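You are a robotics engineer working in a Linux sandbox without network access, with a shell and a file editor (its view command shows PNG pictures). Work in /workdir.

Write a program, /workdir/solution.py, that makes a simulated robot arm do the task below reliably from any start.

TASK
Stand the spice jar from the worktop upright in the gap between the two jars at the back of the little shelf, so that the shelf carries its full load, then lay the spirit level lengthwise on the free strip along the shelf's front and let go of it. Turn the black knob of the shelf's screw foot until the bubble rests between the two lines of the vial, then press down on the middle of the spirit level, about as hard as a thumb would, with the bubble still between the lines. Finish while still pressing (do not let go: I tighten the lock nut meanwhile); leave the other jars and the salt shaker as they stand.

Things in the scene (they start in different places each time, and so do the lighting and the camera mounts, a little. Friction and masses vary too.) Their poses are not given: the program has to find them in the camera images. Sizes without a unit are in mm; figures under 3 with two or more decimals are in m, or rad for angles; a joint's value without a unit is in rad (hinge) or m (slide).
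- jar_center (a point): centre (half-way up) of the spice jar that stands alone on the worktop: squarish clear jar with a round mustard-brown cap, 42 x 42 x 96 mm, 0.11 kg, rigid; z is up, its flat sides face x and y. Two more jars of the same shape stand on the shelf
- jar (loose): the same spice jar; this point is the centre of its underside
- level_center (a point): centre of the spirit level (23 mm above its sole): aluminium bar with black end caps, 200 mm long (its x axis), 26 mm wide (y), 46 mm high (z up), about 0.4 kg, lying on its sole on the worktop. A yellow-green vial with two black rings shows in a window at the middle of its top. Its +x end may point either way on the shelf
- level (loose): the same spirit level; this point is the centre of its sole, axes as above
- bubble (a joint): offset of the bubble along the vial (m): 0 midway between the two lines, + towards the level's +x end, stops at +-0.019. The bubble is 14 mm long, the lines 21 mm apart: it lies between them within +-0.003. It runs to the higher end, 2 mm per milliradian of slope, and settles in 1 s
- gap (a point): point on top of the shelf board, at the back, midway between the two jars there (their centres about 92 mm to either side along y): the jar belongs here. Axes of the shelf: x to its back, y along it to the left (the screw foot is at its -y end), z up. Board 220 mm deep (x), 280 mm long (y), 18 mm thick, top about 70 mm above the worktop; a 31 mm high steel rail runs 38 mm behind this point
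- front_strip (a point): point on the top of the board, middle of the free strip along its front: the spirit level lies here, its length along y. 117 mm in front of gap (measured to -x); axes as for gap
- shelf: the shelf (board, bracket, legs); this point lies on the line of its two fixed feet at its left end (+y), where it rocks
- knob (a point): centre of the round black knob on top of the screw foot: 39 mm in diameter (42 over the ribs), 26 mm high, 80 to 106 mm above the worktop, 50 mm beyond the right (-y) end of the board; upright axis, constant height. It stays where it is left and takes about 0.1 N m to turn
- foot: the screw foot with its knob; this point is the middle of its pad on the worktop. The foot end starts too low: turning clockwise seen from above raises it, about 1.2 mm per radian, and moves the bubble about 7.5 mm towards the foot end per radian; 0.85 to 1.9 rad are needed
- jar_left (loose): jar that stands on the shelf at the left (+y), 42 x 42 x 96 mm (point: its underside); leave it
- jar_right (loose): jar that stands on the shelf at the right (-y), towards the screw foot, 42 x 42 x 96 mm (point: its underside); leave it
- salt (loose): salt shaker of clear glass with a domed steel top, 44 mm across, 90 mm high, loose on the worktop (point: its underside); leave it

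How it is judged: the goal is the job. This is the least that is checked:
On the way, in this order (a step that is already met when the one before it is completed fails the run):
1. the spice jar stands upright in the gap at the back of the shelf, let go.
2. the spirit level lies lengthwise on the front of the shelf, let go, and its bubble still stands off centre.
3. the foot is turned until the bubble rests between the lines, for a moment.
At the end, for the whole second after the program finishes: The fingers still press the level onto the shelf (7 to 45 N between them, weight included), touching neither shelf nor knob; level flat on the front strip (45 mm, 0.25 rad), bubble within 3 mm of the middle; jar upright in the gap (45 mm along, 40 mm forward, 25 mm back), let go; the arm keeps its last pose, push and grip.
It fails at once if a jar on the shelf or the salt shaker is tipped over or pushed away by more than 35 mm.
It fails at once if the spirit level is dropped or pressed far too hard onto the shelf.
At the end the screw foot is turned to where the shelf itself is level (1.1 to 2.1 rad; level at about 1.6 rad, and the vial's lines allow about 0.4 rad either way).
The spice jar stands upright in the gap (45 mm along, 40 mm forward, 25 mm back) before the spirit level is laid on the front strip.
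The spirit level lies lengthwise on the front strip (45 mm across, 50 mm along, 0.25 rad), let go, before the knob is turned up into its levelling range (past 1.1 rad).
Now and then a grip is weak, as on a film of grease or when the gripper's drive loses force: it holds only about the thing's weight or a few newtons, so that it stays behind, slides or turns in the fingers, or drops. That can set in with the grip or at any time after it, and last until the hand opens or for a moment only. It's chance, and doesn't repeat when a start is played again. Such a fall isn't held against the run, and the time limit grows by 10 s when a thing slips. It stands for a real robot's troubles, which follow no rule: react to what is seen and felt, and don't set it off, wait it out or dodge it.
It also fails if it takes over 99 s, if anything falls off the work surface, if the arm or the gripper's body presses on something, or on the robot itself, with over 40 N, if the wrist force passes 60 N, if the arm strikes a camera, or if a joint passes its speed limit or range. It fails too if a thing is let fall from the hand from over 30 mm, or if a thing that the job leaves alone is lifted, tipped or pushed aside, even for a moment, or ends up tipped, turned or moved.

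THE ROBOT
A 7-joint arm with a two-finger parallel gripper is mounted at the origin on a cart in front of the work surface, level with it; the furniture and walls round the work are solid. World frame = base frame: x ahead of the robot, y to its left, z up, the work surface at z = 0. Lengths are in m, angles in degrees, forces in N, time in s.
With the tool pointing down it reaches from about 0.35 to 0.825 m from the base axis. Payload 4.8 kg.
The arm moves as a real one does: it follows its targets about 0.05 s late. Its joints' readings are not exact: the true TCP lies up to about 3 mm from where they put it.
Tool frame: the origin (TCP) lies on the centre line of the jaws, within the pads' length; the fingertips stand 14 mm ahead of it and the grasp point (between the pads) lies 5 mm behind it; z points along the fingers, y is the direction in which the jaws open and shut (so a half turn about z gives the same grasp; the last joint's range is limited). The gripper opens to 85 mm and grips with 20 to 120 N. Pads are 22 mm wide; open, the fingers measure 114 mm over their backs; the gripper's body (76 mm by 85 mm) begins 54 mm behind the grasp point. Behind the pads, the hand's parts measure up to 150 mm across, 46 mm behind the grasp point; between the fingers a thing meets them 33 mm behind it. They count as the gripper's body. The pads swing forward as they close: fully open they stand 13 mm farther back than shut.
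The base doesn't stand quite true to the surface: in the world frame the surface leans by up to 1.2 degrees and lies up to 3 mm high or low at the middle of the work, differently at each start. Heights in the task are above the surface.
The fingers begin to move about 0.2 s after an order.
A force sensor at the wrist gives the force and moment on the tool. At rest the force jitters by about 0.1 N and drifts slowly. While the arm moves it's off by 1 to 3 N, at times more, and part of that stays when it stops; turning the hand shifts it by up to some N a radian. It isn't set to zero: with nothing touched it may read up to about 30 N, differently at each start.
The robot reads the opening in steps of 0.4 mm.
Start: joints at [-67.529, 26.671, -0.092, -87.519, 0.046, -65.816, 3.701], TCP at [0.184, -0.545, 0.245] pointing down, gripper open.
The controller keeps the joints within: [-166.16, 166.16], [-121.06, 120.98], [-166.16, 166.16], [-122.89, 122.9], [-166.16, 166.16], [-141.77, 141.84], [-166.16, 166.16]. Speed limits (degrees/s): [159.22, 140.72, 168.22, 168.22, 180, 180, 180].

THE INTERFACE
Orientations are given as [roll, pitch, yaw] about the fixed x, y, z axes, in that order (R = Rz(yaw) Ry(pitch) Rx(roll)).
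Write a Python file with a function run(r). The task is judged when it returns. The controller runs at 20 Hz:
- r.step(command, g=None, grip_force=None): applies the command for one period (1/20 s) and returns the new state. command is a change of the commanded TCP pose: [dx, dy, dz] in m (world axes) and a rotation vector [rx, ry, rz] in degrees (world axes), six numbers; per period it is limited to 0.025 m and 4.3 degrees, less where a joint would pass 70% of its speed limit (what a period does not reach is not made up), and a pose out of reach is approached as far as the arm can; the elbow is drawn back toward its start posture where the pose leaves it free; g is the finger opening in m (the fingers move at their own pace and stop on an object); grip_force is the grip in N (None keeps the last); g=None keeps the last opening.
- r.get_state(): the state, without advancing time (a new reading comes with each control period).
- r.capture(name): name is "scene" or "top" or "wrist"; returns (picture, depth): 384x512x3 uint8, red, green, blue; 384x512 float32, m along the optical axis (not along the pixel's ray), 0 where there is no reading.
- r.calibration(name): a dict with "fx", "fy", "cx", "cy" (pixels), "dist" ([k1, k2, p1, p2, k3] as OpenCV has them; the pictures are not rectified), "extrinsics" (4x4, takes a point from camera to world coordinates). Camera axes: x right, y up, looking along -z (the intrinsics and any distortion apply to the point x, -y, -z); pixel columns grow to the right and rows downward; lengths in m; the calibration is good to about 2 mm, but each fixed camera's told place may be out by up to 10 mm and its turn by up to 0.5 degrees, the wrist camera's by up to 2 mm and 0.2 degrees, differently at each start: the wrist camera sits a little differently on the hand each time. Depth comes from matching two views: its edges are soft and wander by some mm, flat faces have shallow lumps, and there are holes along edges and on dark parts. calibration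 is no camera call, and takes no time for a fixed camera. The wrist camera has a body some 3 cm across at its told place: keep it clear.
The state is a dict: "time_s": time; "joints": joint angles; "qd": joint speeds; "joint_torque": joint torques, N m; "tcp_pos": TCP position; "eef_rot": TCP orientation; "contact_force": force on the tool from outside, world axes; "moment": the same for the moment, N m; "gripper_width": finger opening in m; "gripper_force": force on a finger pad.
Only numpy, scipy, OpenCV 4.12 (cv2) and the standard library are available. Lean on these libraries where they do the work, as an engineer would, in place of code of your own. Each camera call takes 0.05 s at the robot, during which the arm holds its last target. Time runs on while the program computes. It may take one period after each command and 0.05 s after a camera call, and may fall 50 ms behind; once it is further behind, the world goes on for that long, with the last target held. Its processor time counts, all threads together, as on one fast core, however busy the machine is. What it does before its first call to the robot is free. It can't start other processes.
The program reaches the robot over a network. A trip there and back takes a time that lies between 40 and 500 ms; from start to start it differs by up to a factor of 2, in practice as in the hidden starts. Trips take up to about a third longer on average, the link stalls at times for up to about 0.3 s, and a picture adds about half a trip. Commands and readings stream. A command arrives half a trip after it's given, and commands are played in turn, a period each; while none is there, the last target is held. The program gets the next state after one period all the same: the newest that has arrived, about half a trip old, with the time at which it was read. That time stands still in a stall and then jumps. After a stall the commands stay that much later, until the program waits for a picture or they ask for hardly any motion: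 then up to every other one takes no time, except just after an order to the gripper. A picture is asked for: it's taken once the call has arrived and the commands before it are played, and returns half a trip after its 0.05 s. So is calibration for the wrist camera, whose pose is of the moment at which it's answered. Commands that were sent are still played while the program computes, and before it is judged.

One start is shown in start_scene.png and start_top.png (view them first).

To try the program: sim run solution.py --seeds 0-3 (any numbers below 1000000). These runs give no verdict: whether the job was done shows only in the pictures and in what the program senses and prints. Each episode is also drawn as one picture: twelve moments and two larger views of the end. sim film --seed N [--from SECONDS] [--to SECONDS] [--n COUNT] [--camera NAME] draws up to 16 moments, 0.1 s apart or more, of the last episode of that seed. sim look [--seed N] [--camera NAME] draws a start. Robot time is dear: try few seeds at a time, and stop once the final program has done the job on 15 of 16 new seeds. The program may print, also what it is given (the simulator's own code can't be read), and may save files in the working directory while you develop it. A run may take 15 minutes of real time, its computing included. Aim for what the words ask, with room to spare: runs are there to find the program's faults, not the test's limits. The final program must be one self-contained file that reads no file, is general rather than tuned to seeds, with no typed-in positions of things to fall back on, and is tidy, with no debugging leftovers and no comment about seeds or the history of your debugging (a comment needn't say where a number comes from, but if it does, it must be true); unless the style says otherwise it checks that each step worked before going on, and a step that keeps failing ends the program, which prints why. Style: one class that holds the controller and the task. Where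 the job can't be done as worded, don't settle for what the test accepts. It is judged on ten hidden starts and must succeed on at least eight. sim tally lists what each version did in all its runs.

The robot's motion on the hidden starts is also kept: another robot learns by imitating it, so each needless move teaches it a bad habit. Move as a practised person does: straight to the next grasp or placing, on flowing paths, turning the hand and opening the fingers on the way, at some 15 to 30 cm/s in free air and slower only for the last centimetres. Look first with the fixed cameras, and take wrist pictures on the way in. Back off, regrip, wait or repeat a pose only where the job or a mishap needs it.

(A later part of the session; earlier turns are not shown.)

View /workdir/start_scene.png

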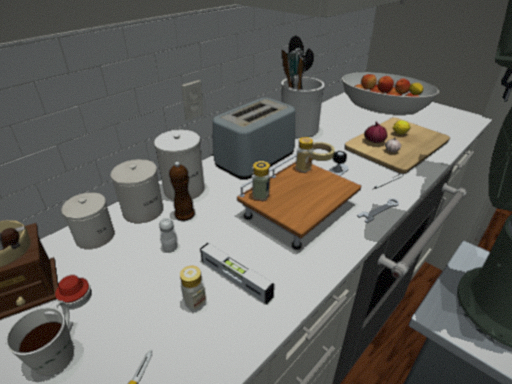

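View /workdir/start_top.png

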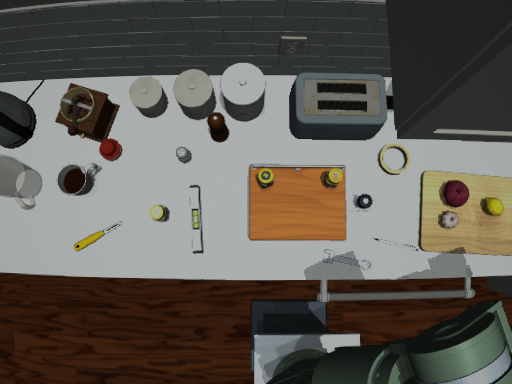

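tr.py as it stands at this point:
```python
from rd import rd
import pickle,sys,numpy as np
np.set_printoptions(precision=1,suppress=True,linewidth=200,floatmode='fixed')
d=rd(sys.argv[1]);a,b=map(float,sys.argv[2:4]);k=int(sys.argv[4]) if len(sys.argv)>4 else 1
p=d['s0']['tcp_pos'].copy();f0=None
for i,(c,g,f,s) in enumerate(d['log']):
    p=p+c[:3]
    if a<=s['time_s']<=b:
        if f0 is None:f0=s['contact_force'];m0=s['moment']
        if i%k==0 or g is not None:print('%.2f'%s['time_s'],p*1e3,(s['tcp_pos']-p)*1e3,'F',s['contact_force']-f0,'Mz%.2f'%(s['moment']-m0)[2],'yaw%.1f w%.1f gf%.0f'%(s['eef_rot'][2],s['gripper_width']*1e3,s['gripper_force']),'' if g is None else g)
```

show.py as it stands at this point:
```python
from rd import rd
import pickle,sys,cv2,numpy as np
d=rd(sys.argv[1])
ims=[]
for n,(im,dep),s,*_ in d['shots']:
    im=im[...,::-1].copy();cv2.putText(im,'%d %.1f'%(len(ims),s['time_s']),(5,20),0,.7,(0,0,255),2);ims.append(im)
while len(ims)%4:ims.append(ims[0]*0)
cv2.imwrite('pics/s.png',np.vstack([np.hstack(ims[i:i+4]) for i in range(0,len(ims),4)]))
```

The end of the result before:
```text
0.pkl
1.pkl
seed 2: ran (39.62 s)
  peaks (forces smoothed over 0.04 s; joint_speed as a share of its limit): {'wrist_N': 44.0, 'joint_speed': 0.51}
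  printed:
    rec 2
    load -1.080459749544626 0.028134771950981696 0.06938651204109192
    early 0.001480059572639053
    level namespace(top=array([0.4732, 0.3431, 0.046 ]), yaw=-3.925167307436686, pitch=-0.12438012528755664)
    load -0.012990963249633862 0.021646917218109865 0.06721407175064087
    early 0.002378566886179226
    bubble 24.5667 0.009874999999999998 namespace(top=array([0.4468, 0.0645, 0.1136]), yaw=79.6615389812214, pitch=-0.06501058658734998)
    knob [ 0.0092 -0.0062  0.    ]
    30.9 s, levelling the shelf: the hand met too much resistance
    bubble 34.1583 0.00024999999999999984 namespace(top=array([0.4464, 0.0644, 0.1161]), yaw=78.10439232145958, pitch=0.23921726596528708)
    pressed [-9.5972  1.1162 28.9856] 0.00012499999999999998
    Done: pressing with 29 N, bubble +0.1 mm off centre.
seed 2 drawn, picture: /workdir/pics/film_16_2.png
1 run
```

```bash
cd /workdir; python3 tr.py 2 10.9 13.4 2; echo; python3 tr.py 2 20.9 23.8 2; echo; python3 tr.py 2 27.3 31.6 2; echo; python3 tr.py 2 34.2 40 2;python3 show.py 2
```

View /workdir/pics/s.png

```text
10.96 [564.1  42.9 140.7] [ 0.8 -0.1  2.3] F [ 0.1 -0.1 -0.0] Mz-0.02 yaw-10.1 w40.7 gf22 
11.06 [564.1  42.9 139.8] [0.5 0.1 2.1] F [-0.0  0.1 -0.1] Mz-0.02 yaw-10.1 w40.7 gf22 
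11.15 [564.1  42.9 139.3] [ 0.6 -0.0  2.1] F [ 0.0  0.4 -0.3] Mz-0.03 yaw-10.1 w40.7 gf22 
11.25 [564.1  42.9 138.9] [ 0.6 -0.3  1.9] F [-0.2  0.3 -0.3] Mz-0.02 yaw-10.1 w40.7 gf22 
11.36 [564.1  42.9 138.6] [ 0.5 -0.4  1.8] F [-0.1 -0.1 -0.3] Mz-0.02 yaw-10.2 w40.7 gf22 
11.46 [564.1  42.9 138.3] [ 0.4 -0.4  1.7] F [-0.0  0.3 -0.1] Mz-0.01 yaw-10.2 w40.7 gf22 
11.56 [564.1  42.9 138.0] [ 0.4 -0.4  1.7] F [ 0.1  0.2 -0.1] Mz-0.04 yaw-10.2 w40.7 gf22 
11.66 [564.1  42.9 137.7] [ 0.3 -0.4  1.7] F [-0.0  0.3 -0.2] Mz-0.01 yaw-10.2 w40.7 gf22 
11.75 [564.1  42.9 137.4] [ 0.3 -0.4  1.8] F [ 0.3  0.3 -0.1] Mz-0.03 yaw-10.2 w40.7 gf22 
11.86 [564.1  42.9 137.1] [ 0.3 -0.4  1.8] F [ 0.3  0.1 -0.0] Mz-0.02 yaw-10.2 w40.7 gf22 
11.96 [564.1  42.9 136.8] [ 0.4 -0.4  1.9] F [0.1 0.3 0.1] Mz-0.01 yaw-10.2 w40.7 gf22 
12.05 [564.1  42.9 136.5] [ 0.4 -0.4  2.0] F [ 0.3  0.1 -0.1] Mz-0.01 yaw-10.2 w40.7 gf22 
12.16 [564.1  43.0 136.2] [ 0.4 -0.4  2.0] F [ 0.2  0.4 -0.3] Mz-0.02 yaw-10.2 w40.7 gf22 
12.25 [564.1  43.0 135.9] [ 0.4 -0.4  2.1] F [ 0.4  0.2 -0.3] Mz-0.02 yaw-10.2 w40.7 gf22 
12.36 [564.1  43.0 135.6] [ 0.5 -0.4  2.2] F [ 0.2  0.4 -0.3] Mz-0.01 yaw-10.2 w40.7 gf22 
12.46 [564.1  43.0 135.3] [ 0.5 -0.3  2.3] F [ 0.4  0.0 -0.1] Mz-0.00 yaw-10.2 w40.7 gf22 
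12.55 [564.1  43.0 135.0] [ 0.4 -0.4  2.1] F [ 0.3 -0.2 -0.4] Mz-0.04 yaw-10.2 w40.7 gf22 
12.66 [564.1  43.0 134.9] [ 0.8 -0.5  1.8] F [ 1.6  1.7 23.6] Mz-0.04 yaw-10.2 w40.7 gf25 0.06
12.76 [564.1  43.0 134.9] [ 1.0 -0.5  1.7] F [ 0.8  0.9 22.9] Mz-0.02 yaw-10.2 w40.7 gf25 
12.85 [564.1  43.0 134.9] [ 1.1 -0.5  1.7] F [ 0.7  1.3 23.8] Mz-0.02 yaw-10.2 w40.7 gf25 
12.95 [564.1  43.0 134.9] [ 1.0 -0.5  1.4] F [-0.8 -0.2 -0.1] Mz-0.02 yaw-10.2 w43.3 gf0 
13.06 [564.1  43.0 135.0] [ 0.2 -0.4  0.8] F [0.2 0.2 0.9] Mz-0.01 yaw-10.2 w58.8 gf0 
13.16 [564.1  42.9 136.7] [-0.1 -0.3 -1.2] F [0.1 0.2 0.9] Mz-0.02 yaw-10.2 w59.9 gf0 
13.26 [564.1  42.9 142.8] [-0.0 -0.3 -7.3] F [0.1 0.9 1.0] Mz-0.03 yaw-10.2 w59.9 gf0 
13.36 [564.1  42.7 154.7] [  0.0  -0.4 -19.2] F [1.2 0.5 0.4] Mz-0.02 yaw-10.2 w59.9 gf0 

21.07 [449.0  63.7 132.1] [ 1.3 -1.1  3.7] F [-0.8  0.2 -0.5] Mz-0.01 yaw79.7 w25.5 gf30 
21.17 [449.0  63.8 126.8] [ 0.4 -0.8  7.4] F [-0.8 -0.6 -0.2] Mz-0.01 yaw79.8 w25.5 gf30 
21.27 [449.0  63.9 117.4] [ 0.4 -0.0 14.7] F [-1.5  0.4 -0.6] Mz0.01 yaw79.8 w25.5 gf30 
21.37 [449.0  64.1 108.4] [ 2.4 -0.1 18.8] F [-0.8  0.1  0.7] Mz-0.01 yaw79.8 w25.5 gf30 
21.47 [449.0  64.2 102.8] [ 1.9 -0.1 14.0] F [-1.1 -1.0 -0.3] Mz-0.01 yaw79.8 w25.5 gf30 
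21.57 [449.1  64.2  99.1] [-1.4 -0.6  5.8] F [-1.8 -1.4 -1.8] Mz-0.01 yaw79.8 w25.5 gf30 
21.67 [449.1  64.2  96.8] [-2.8 -0.8  0.8] F [-1.4 -0.4 -0.6] Mz0.01 yaw79.8 w25.5 gf30 
21.77 [449.1  64.3  95.3] [-2.5 -0.9  0.0] F [-0.9 -0.8 -0.7] Mz0.01 yaw79.8 w25.5 gf30 
21.87 [449.1  64.3  94.4] [-1.7 -0.8  1.1] F [-0.4 -1.1 -0.4] Mz-0.00 yaw79.8 w25.5 gf30 
21.97 [449.1  64.3  93.8] [-1.6 -0.8  1.9] F [-0.8 -1.0 -0.3] Mz-0.02 yaw79.8 w25.5 gf30 
22.07 [449.1  64.3  93.4] [-2.1 -0.9  1.9] F [-0.2 -1.0  0.0] Mz-0.00 yaw79.8 w25.5 gf30 
22.17 [449.1  64.3  93.1] [-3.2 -1.1  0.9] F [-1.4 -0.8 -0.0] Mz0.01 yaw79.8 w25.5 gf30 
22.27 [449.1  64.3  92.8] [-3.0 -1.1  0.3] F [-1.0 -0.8 -0.6] Mz0.00 yaw79.8 w25.5 gf30 
22.36 [449.1  64.3  92.5] [-1.6 -0.8  0.5] F [-0.4 -0.4 -0.5] Mz-0.01 yaw79.8 w25.5 gf30 
22.47 [449.1  64.3  92.2] [-0.6 -0.6  0.7] F [-0.7 -0.8 -0.8] Mz-0.01 yaw79.8 w25.5 gf30 
22.57 [449.1  64.3  91.9] [-0.4 -0.5  1.0] F [-0.8 -0.8 -0.8] Mz-0.01 yaw79.8 w25.5 gf30 
22.67 [449.1  64.3  91.6] [-0.2 -0.5  1.2] F [-0.9 -0.7 -0.7] Mz-0.00 yaw79.8 w25.5 gf30 
22.77 [449.1  64.3  91.3] [-0.0 -0.4  1.3] F [-1.1 -0.9 -0.5] Mz-0.02 yaw79.8 w25.5 gf30 
22.87 [449.1  64.3  91.0] [ 0.0 -0.5  1.2] F [-1.2 -1.7  1.3] Mz0.00 yaw79.8 w25.5 gf30 
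22.97 [449.1  64.3  90.8] [ 0.0 -0.5  1.2] F [-10.3  -0.2  28.3] Mz0.06 yaw79.8 w25.5 gf33 0.06
23.06 [449.1  64.3  90.8] [ 0.0 -0.5  1.2] F [-11.4   0.2  29.6] Mz0.09 yaw79.8 w25.5 gf34 
23.17 [449.1  64.3  90.8] [ 0.1 -0.5  1.2] F [-11.7  -0.4  26.8] Mz0.07 yaw79.8 w25.5 gf33 
23.27 [449.1  64.3  90.8] [ 0.1 -0.5  1.1] F [-0.9 -0.9  3.7] Mz-0.00 yaw79.8 w29.2 gf0 
23.37 [449.1  64.3  90.9] [ 0.4 -0.4  0.9] F [-0.8 -0.3  4.2] Mz-0.00 yaw79.8 w44.0 gf0 
23.47 [449.1  64.3  92.6] [ 0.4 -0.3 -1.1] F [-0.9 -0.6  4.0] Mz-0.01 yaw79.8 w58.5 gf0 
23.57 [449.0  64.2  98.7] [ 0.5 -0.2 -7.2] F [-0.7 -0.8  3.8] Mz-0.01 yaw79.8 w59.9 gf0 
23.67 [448.8  62.7 110.7] [  1.1   1.2 -18.4] F [-0.0 -0.4  3.3] Mz-0.01 yaw79.8 w59.9 gf0 
23.77 [447.8  57.2 127.4] [ -1.1   5.7 -30.3] F [0.0 0.0 3.5] Mz0.01 yaw79.8 w59.9 gf0 

27.33 [ 475.2 -138.9   92.3] [ 0.0 -0.4  1.0] F [0.0 0.0 0.0] Mz0.00 yaw79.8 w59.9 gf0 
27.38 [ 475.2 -138.9   92.3] [-0.0 -0.4  0.6] F [-0.2  0.2 -0.2] Mz0.02 yaw79.8 w59.9 gf0 0.0
27.43 [ 475.2 -138.9   92.3] [-0.0 -0.4  0.4] F [ 0.1 -0.0  0.0] Mz0.00 yaw79.8 w59.9 gf0 
27.53 [ 475.2 -138.9   92.3] [ 0.0 -0.3  0.4] F [ 0.2 -0.3  0.1] Mz0.00 yaw79.8 w59.9 gf0 
27.62 [ 475.2 -138.9   92.3] [ 0.1 -0.3  0.4] F [ 0.3 -0.2  0.2] Mz0.01 yaw79.8 w59.9 gf0 
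27.73 [ 475.2 -138.9   92.3] [ 0.1 -0.2  0.4] F [ 0.3 -0.0  0.2] Mz0.00 yaw79.8 w50.7 gf0 
27.83 [ 475.2 -138.9   92.3] [ 1.2 -0.5  0.4] F [ 3.9  0.8 26.8] Mz0.00 yaw79.8 w38.1 gf23 
27.93 [ 475.2 -138.9   92.3] [ 1.2 -0.4  0.4] F [ 3.3  0.6 25.8] Mz0.01 yaw79.8 w38.1 gf22 
28.03 [ 475.2 -138.9   92.3] [ 1.2 -0.4  0.4] F [ 3.4  0.4 25.8] Mz0.02 yaw79.8 w38.1 gf22 
28.13 [ 475.2 -138.9   92.3] [ 1.2 -0.4  0.4] F [ 3.3  0.4 25.9] Mz0.02 yaw79.8 w38.1 gf22 
28.23 [ 475.2 -138.9   92.3] [ 1.2 -0.4  0.4] F [ 3.4  0.5 25.9] Mz0.01 yaw79.8 w38.1 gf22 
28.33 [ 475.2 -138.9   92.3] [ 1.2 -0.4  0.4] F [ 3.2  0.3 26.1] Mz0.08 yaw79.6 w38.1 gf22 
28.36 [ 475.2 -138.9   92.3] [ 1.2 -0.5  0.4] F [ 3.2  0.5 26.3] Mz0.08 yaw79.5 w38.1 gf22 
28.53 [ 475.2 -138.9   92.3] [ 1.2 -0.3  0.4] F [ 2.3 -5.0 27.5] Mz0.07 yaw78.5 w38.1 gf23 
28.62 [ 475.2 -138.9   92.3] [ 0.8 -0.4  0.5] F [14.9 -0.3 16.1] Mz0.03 yaw77.1 w38.1 gf22 
28.73 [ 475.2 -138.9   92.3] [ 0.4 -0.3  0.6] F [30.4 -2.1  8.3] Mz-0.05 yaw74.6 w38.1 gf22 
28.82 [ 475.2 -138.9   92.3] [ 0.5 -0.3  0.6] F [23.7 -0.7  7.0] Mz-0.02 yaw71.8 w38.1 gf21 
28.93 [ 475.2 -138.9   92.3] [ 0.5 -0.4  0.4] F [14.2  5.4 24.0] Mz0.04 yaw68.1 w38.1 gf23 
29.03 [ 475.2 -138.9   92.3] [ 0.5 -0.4  0.3] F [11.9  7.1 30.7] Mz0.07 yaw63.6 w38.1 gf23 
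29.13 [ 475.2 -138.9   92.3] [ 0.4 -0.3  0.3] F [11.9  7.6 29.4] Mz0.07 yaw59.2 w38.1 gf23 
29.23 [ 475.2 -138.9   92.3] [ 0.1 -0.3  0.1] F [11.5  7.2 34.4] Mz0.11 yaw54.7 w38.1 gf23 
29.33 [ 475.2 -138.9   92.3] [ 0.0 -0.2  0.1] F [10.8  9.5 33.1] Mz0.10 yaw50.2 w38.1 gf23 
29.43 [ 475.2 -138.9   92.3] [-0.1 -0.1  0.1] F [10.3 10.2 34.7] Mz0.10 yaw45.7 w38.1 gf23 
29.53 [ 475.2 -138.9   92.3] [-0.4 -0.1 -0.1] F [11.2  9.8 29.2] Mz0.11 yaw41.2 w38.1 gf23 
29.63 [ 475.2 -138.9   92.3] [-0.4  0.0 -0.1] F [ 9.2  9.7 34.1] Mz0.14 yaw36.7 w38.1 gf24 
29.73 [ 475.2 -138.9   92.3] [-0.5  0.2 -0.1] F [ 8.4 13.2 35.1] Mz0.15 yaw32.6 w38.1 gf24 
29.83 [ 475.2 -138.9   92.3] [-0.9  0.3 -0.4] F [ 7.8 11.1 30.0] Mz0.15 yaw27.7 w38.1 gf24 
29.93 [ 475.2 -138.9   92.3] [-0.9  0.4 -0.4] F [ 7.2 11.3 31.6] Mz0.16 yaw23.6 w38.1 gf24 
30.03 [ 475.2 -138.9   92.3] [-1.0  0.6 -0.4] F [ 7.2 13.9 34.6] Mz0.17 yaw18.9 w38.1 gf24 
30.13 [ 475.2 -138.9   92.3] [-1.3  0.7 -0.6] F [ 7.6 15.1 31.8] Mz0.18 yaw14.9 w38.1 gf24 
30.23 [ 475.2 -138.9   92.3] [-1.3  0.8 -0.7] F [ 6.0 17.4 36.1] Mz0.20 yaw11.5 w38.1 gf24 
30.33 [ 475.2 -138.9   92.3] [-1.3  0.9 -0.7] F [ 5.5 17.4 37.5] Mz0.20 yaw8.7 w38.1 gf25 
30.43 [ 475.2 -138.9   92.3] [-1.3  1.0 -0.7] F [ 5.5 18.4 37.7] Mz0.21 yaw6.8 w38.1 gf25 
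30.48 [ 475.2 -138.9   92.3] [-1.3  1.0 -0.7] F [ 5.0 19.1 38.2] Mz0.22 yaw6.1 w38.1 gf25 0.06
30.53 [ 475.2 -138.9   92.3] [-1.3  1.0 -0.7] F [ 5.2 21.1 38.0] Mz0.22 yaw5.3 w38.1 gf25 
30.63 [ 475.2 -138.9   92.3] [-1.3  1.4 -0.9] F [-2.6  2.9 28.2] Mz0.17 yaw4.5 w38.1 gf24 
30.73 [ 475.2 -138.9   92.3] [-1.1  1.4 -1.5] F [-5.3  8.4 35.6] Mz0.16 yaw4.4 w38.1 gf25 
30.83 [ 475.2 -138.9   92.3] [-0.4  1.4 -2.0] F [ 1.0 -0.4  0.2] Mz0.04 yaw4.4 w41.8 gf0 
30.93 [ 475.2 -138.9   92.3] [-0.2  1.5 -2.3] F [ 1.0 -0.4  0.4] Mz0.05 yaw4.4 w56.2 gf0 0.07
31.03 [ 475.2 -138.9   92.9] [-1.1  0.8 -2.6] F [ 0.9 -0.3 -0.2] Mz0.06 yaw4.5 w59.9 gf0 
31.13 [ 475.1 -138.9   96.4] [-0.8  0.4 -5.0] F [ 0.9 -0.5 -0.3] Mz0.05 yaw4.5 w59.9 gf0 
31.23 [ 475.1 -139.0  105.4] [ -0.2   0.2 -12.8] F [ 1.3 -0.6 -0.1] Mz0.05 yaw4.6 w59.9 gf0 
31.32 [ 475.1 -139.2  119.9] [  0.9  -0.3 -24.9] F [ 1.5 -1.2  0.2] Mz0.06 yaw4.6 w68.8 gf0 
31.43 [ 475.1 -139.5  137.3] [ -1.6   0.1 -36.1] F [ 2.2 -1.2  0.5] Mz0.05 yaw4.5 w69.9 gf0 
31.53 [ 475.0 -139.8  155.3] [ -6.4   1.1 -42.6] F [-0.5 -0.4 -0.3] Mz0.06 yaw4.5 w69.9 gf0 

34.22 [440.3  27.8 166.2] [ 0.7 -2.0  1.9] F [0.0 0.0 0.0] Mz0.00 yaw79.9 w15.9 gf0 
34.31 [440.6  29.4 165.3] [ 0.6 -3.6  2.7] F [ 0.1 -0.4  0.1] Mz-0.01 yaw79.9 w15.9 gf0 
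34.42 [441.4  34.2 162.8] [-0.7 -7.1  5.0] F [-0.6  0.3  0.5] Mz0.01 yaw79.9 w15.9 gf0 
34.47 [442.6  41.5 159.0] [ -2.3 -13.6   8.2] F [-0.0 -0.5  0.1] Mz0.00 yaw79.9 w15.9 gf0 
34.62 [443.9  49.4 154.9] [ -3.8 -14.1   7.5] F [ 0.0  0.4 -0.5] Mz0.01 yaw79.4 w15.9 gf0 
34.72 [445.1  56.5 150.3] [ -5.8 -16.7   8.1] F [-0.4 -1.6 -0.4] Mz0.01 yaw79.3 w15.9 gf0 
34.82 [445.7  60.1 144.2] [ -5.2 -13.3  10.4] F [ 0.2 -0.4  0.7] Mz0.00 yaw78.8 w15.9 gf0 
34.92 [445.9  61.4 139.5] [-2.7 -6.2 11.3] F [-0.8  0.7  0.1] Mz-0.00 yaw78.5 w15.9 gf0 
35.02 [446.0  62.0 136.5] [-0.4 -1.0  9.2] F [-0.9  0.6 -0.9] Mz0.00 yaw78.5 w15.9 gf0 
35.12 [446.1  62.3 134.6] [ 0.6 -0.2  5.7] F [-0.1  0.0 -0.5] Mz0.02 yaw78.3 w15.9 gf0 
35.22 [446.1  62.4 133.4] [ 1.1 -0.8  3.4] F [ 0.5 -0.7  0.2] Mz0.01 yaw78.1 w15.9 gf0 
35.32 [446.1  62.5 132.6] [ 1.5 -0.8  2.7] F [ 0.2 -0.2  0.2] Mz0.01 yaw78.0 w15.9 gf0 
35.42 [446.1  62.5 132.1] [ 1.7 -0.6  2.8] F [-0.4  0.1  0.2] Mz0.01 yaw77.9 w15.9 gf0 
35.52 [446.1  62.6 131.7] [ 1.7 -0.3  2.8] F [-0.2  0.1  0.3] Mz-0.00 yaw78.0 w15.9 gf0 
35.62 [446.1  62.6 131.4] [ 1.2 -0.3  2.4] F [ 0.1  0.2 -0.1] Mz0.00 yaw78.0 w15.9 gf0 
35.72 [446.1  62.6 131.1] [ 0.4 -0.4  1.8] F [ 0.3 -0.1 -0.1] Mz0.01 yaw78.1 w15.9 gf0 
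35.81 [446.1  62.6 130.8] [-0.3 -0.5  1.2] F [ 0.4 -0.2  0.7] Mz0.01 yaw78.1 w15.9 gf0 
35.92 [446.1  62.6 130.5] [-1.0 -0.7  0.8] F [0.2 0.1 0.1] Mz-0.01 yaw78.1 w15.9 gf0 
36.02 [446.1  62.6 130.2] [-1.5 -0.8  0.6] F [0.2 0.1 0.5] Mz0.02 yaw78.1 w15.9 gf0 
36.12 [446.1  62.6 129.9] [-2.0 -0.9  0.4] F [-0.2  0.4  0.1] Mz0.01 yaw78.1 w15.9 gf0 
36.22 [446.1  62.6 129.6] [-2.4 -1.0  0.3] F [-0.1  0.0  0.1] Mz0.01 yaw78.1 w15.9 gf0 
36.32 [446.1  62.6 129.3] [-1.4 -0.7  0.7] F [-0.2  0.5  0.6] Mz0.01 yaw78.1 w15.9 gf0 
36.41 [446.1  62.6 129.0] [-0.4 -0.5  1.1] F [-0.2 -0.3 -0.2] Mz0.00 yaw78.1 w15.9 gf0 
36.52 [446.1  62.6 128.7] [-0.2 -0.5  1.2] F [-0.3 -0.1  0.2] Mz-0.01 yaw78.1 w15.9 gf0 
36.62 [446.1  62.6 128.4] [-0.2 -0.5  1.2] F [-0.3 -0.2  0.3] Mz0.01 yaw78.1 w15.9 gf0 
36.71 [446.1  62.6 128.1] [-0.1 -0.5  1.3] F [-0.2 -0.2  0.3] Mz0.02 yaw78.1 w15.9 gf0 
36.81 [446.1  62.6 127.8] [-0.0 -0.4  1.3] F [0.0 0.1 0.3] Mz0.00 yaw78.1 w15.9 gf0 
36.92 [446.1  62.6 127.5] [ 0.1 -0.4  1.4] F [-1.4  0.2  9.4] Mz0.03 yaw78.1 w15.9 gf5 
37.02 [446.1  62.6 127.5] [ 0.2 -0.5  1.4] F [-3.9  0.4 15.6] Mz0.02 yaw78.1 w15.9 gf8 
37.11 [446.1  62.6 127.5] [ 0.2 -0.5  1.3] F [-4.6  0.7 21.1] Mz0.01 yaw78.1 w15.9 gf10 
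37.22 [446.1  62.6 127.5] [ 0.2 -0.5  1.3] F [-5.9  0.8 23.5] Mz0.03 yaw78.1 w15.9 gf12 
37.32 [446.1  62.6 127.5] [ 0.3 -0.5  1.3] F [-5.9  0.7 22.3] Mz0.04 yaw78.1 w15.9 gf11 
37.42 [446.1  62.6 127.5] [ 0.3 -0.5  1.3] F [-6.2  0.7 22.3] Mz0.03 yaw78.1 w15.9 gf11 
37.52 [446.1  62.6 127.5] [ 0.3 -0.5  1.3] F [-6.6  0.7 23.3] Mz0.03 yaw78.1 w15.9 gf11 
37.59 [446.1  62.6 127.5] [ 0.3 -0.5  1.3] F [-7.0  0.5 23.9] Mz0.03 yaw78.1 w15.9 gf12 
37.59 [446.1  62.6 127.5] [ 0.3 -0.5  1.3] F [-7.0  0.5 23.9] Mz0.03 yaw78.1 w15.9 gf12 
37.82 [446.1  62.6 127.5] [ 0.4 -0.5  1.3] F [-7.9  1.0 26.1] Mz0.03 yaw78.1 w15.9 gf13
```

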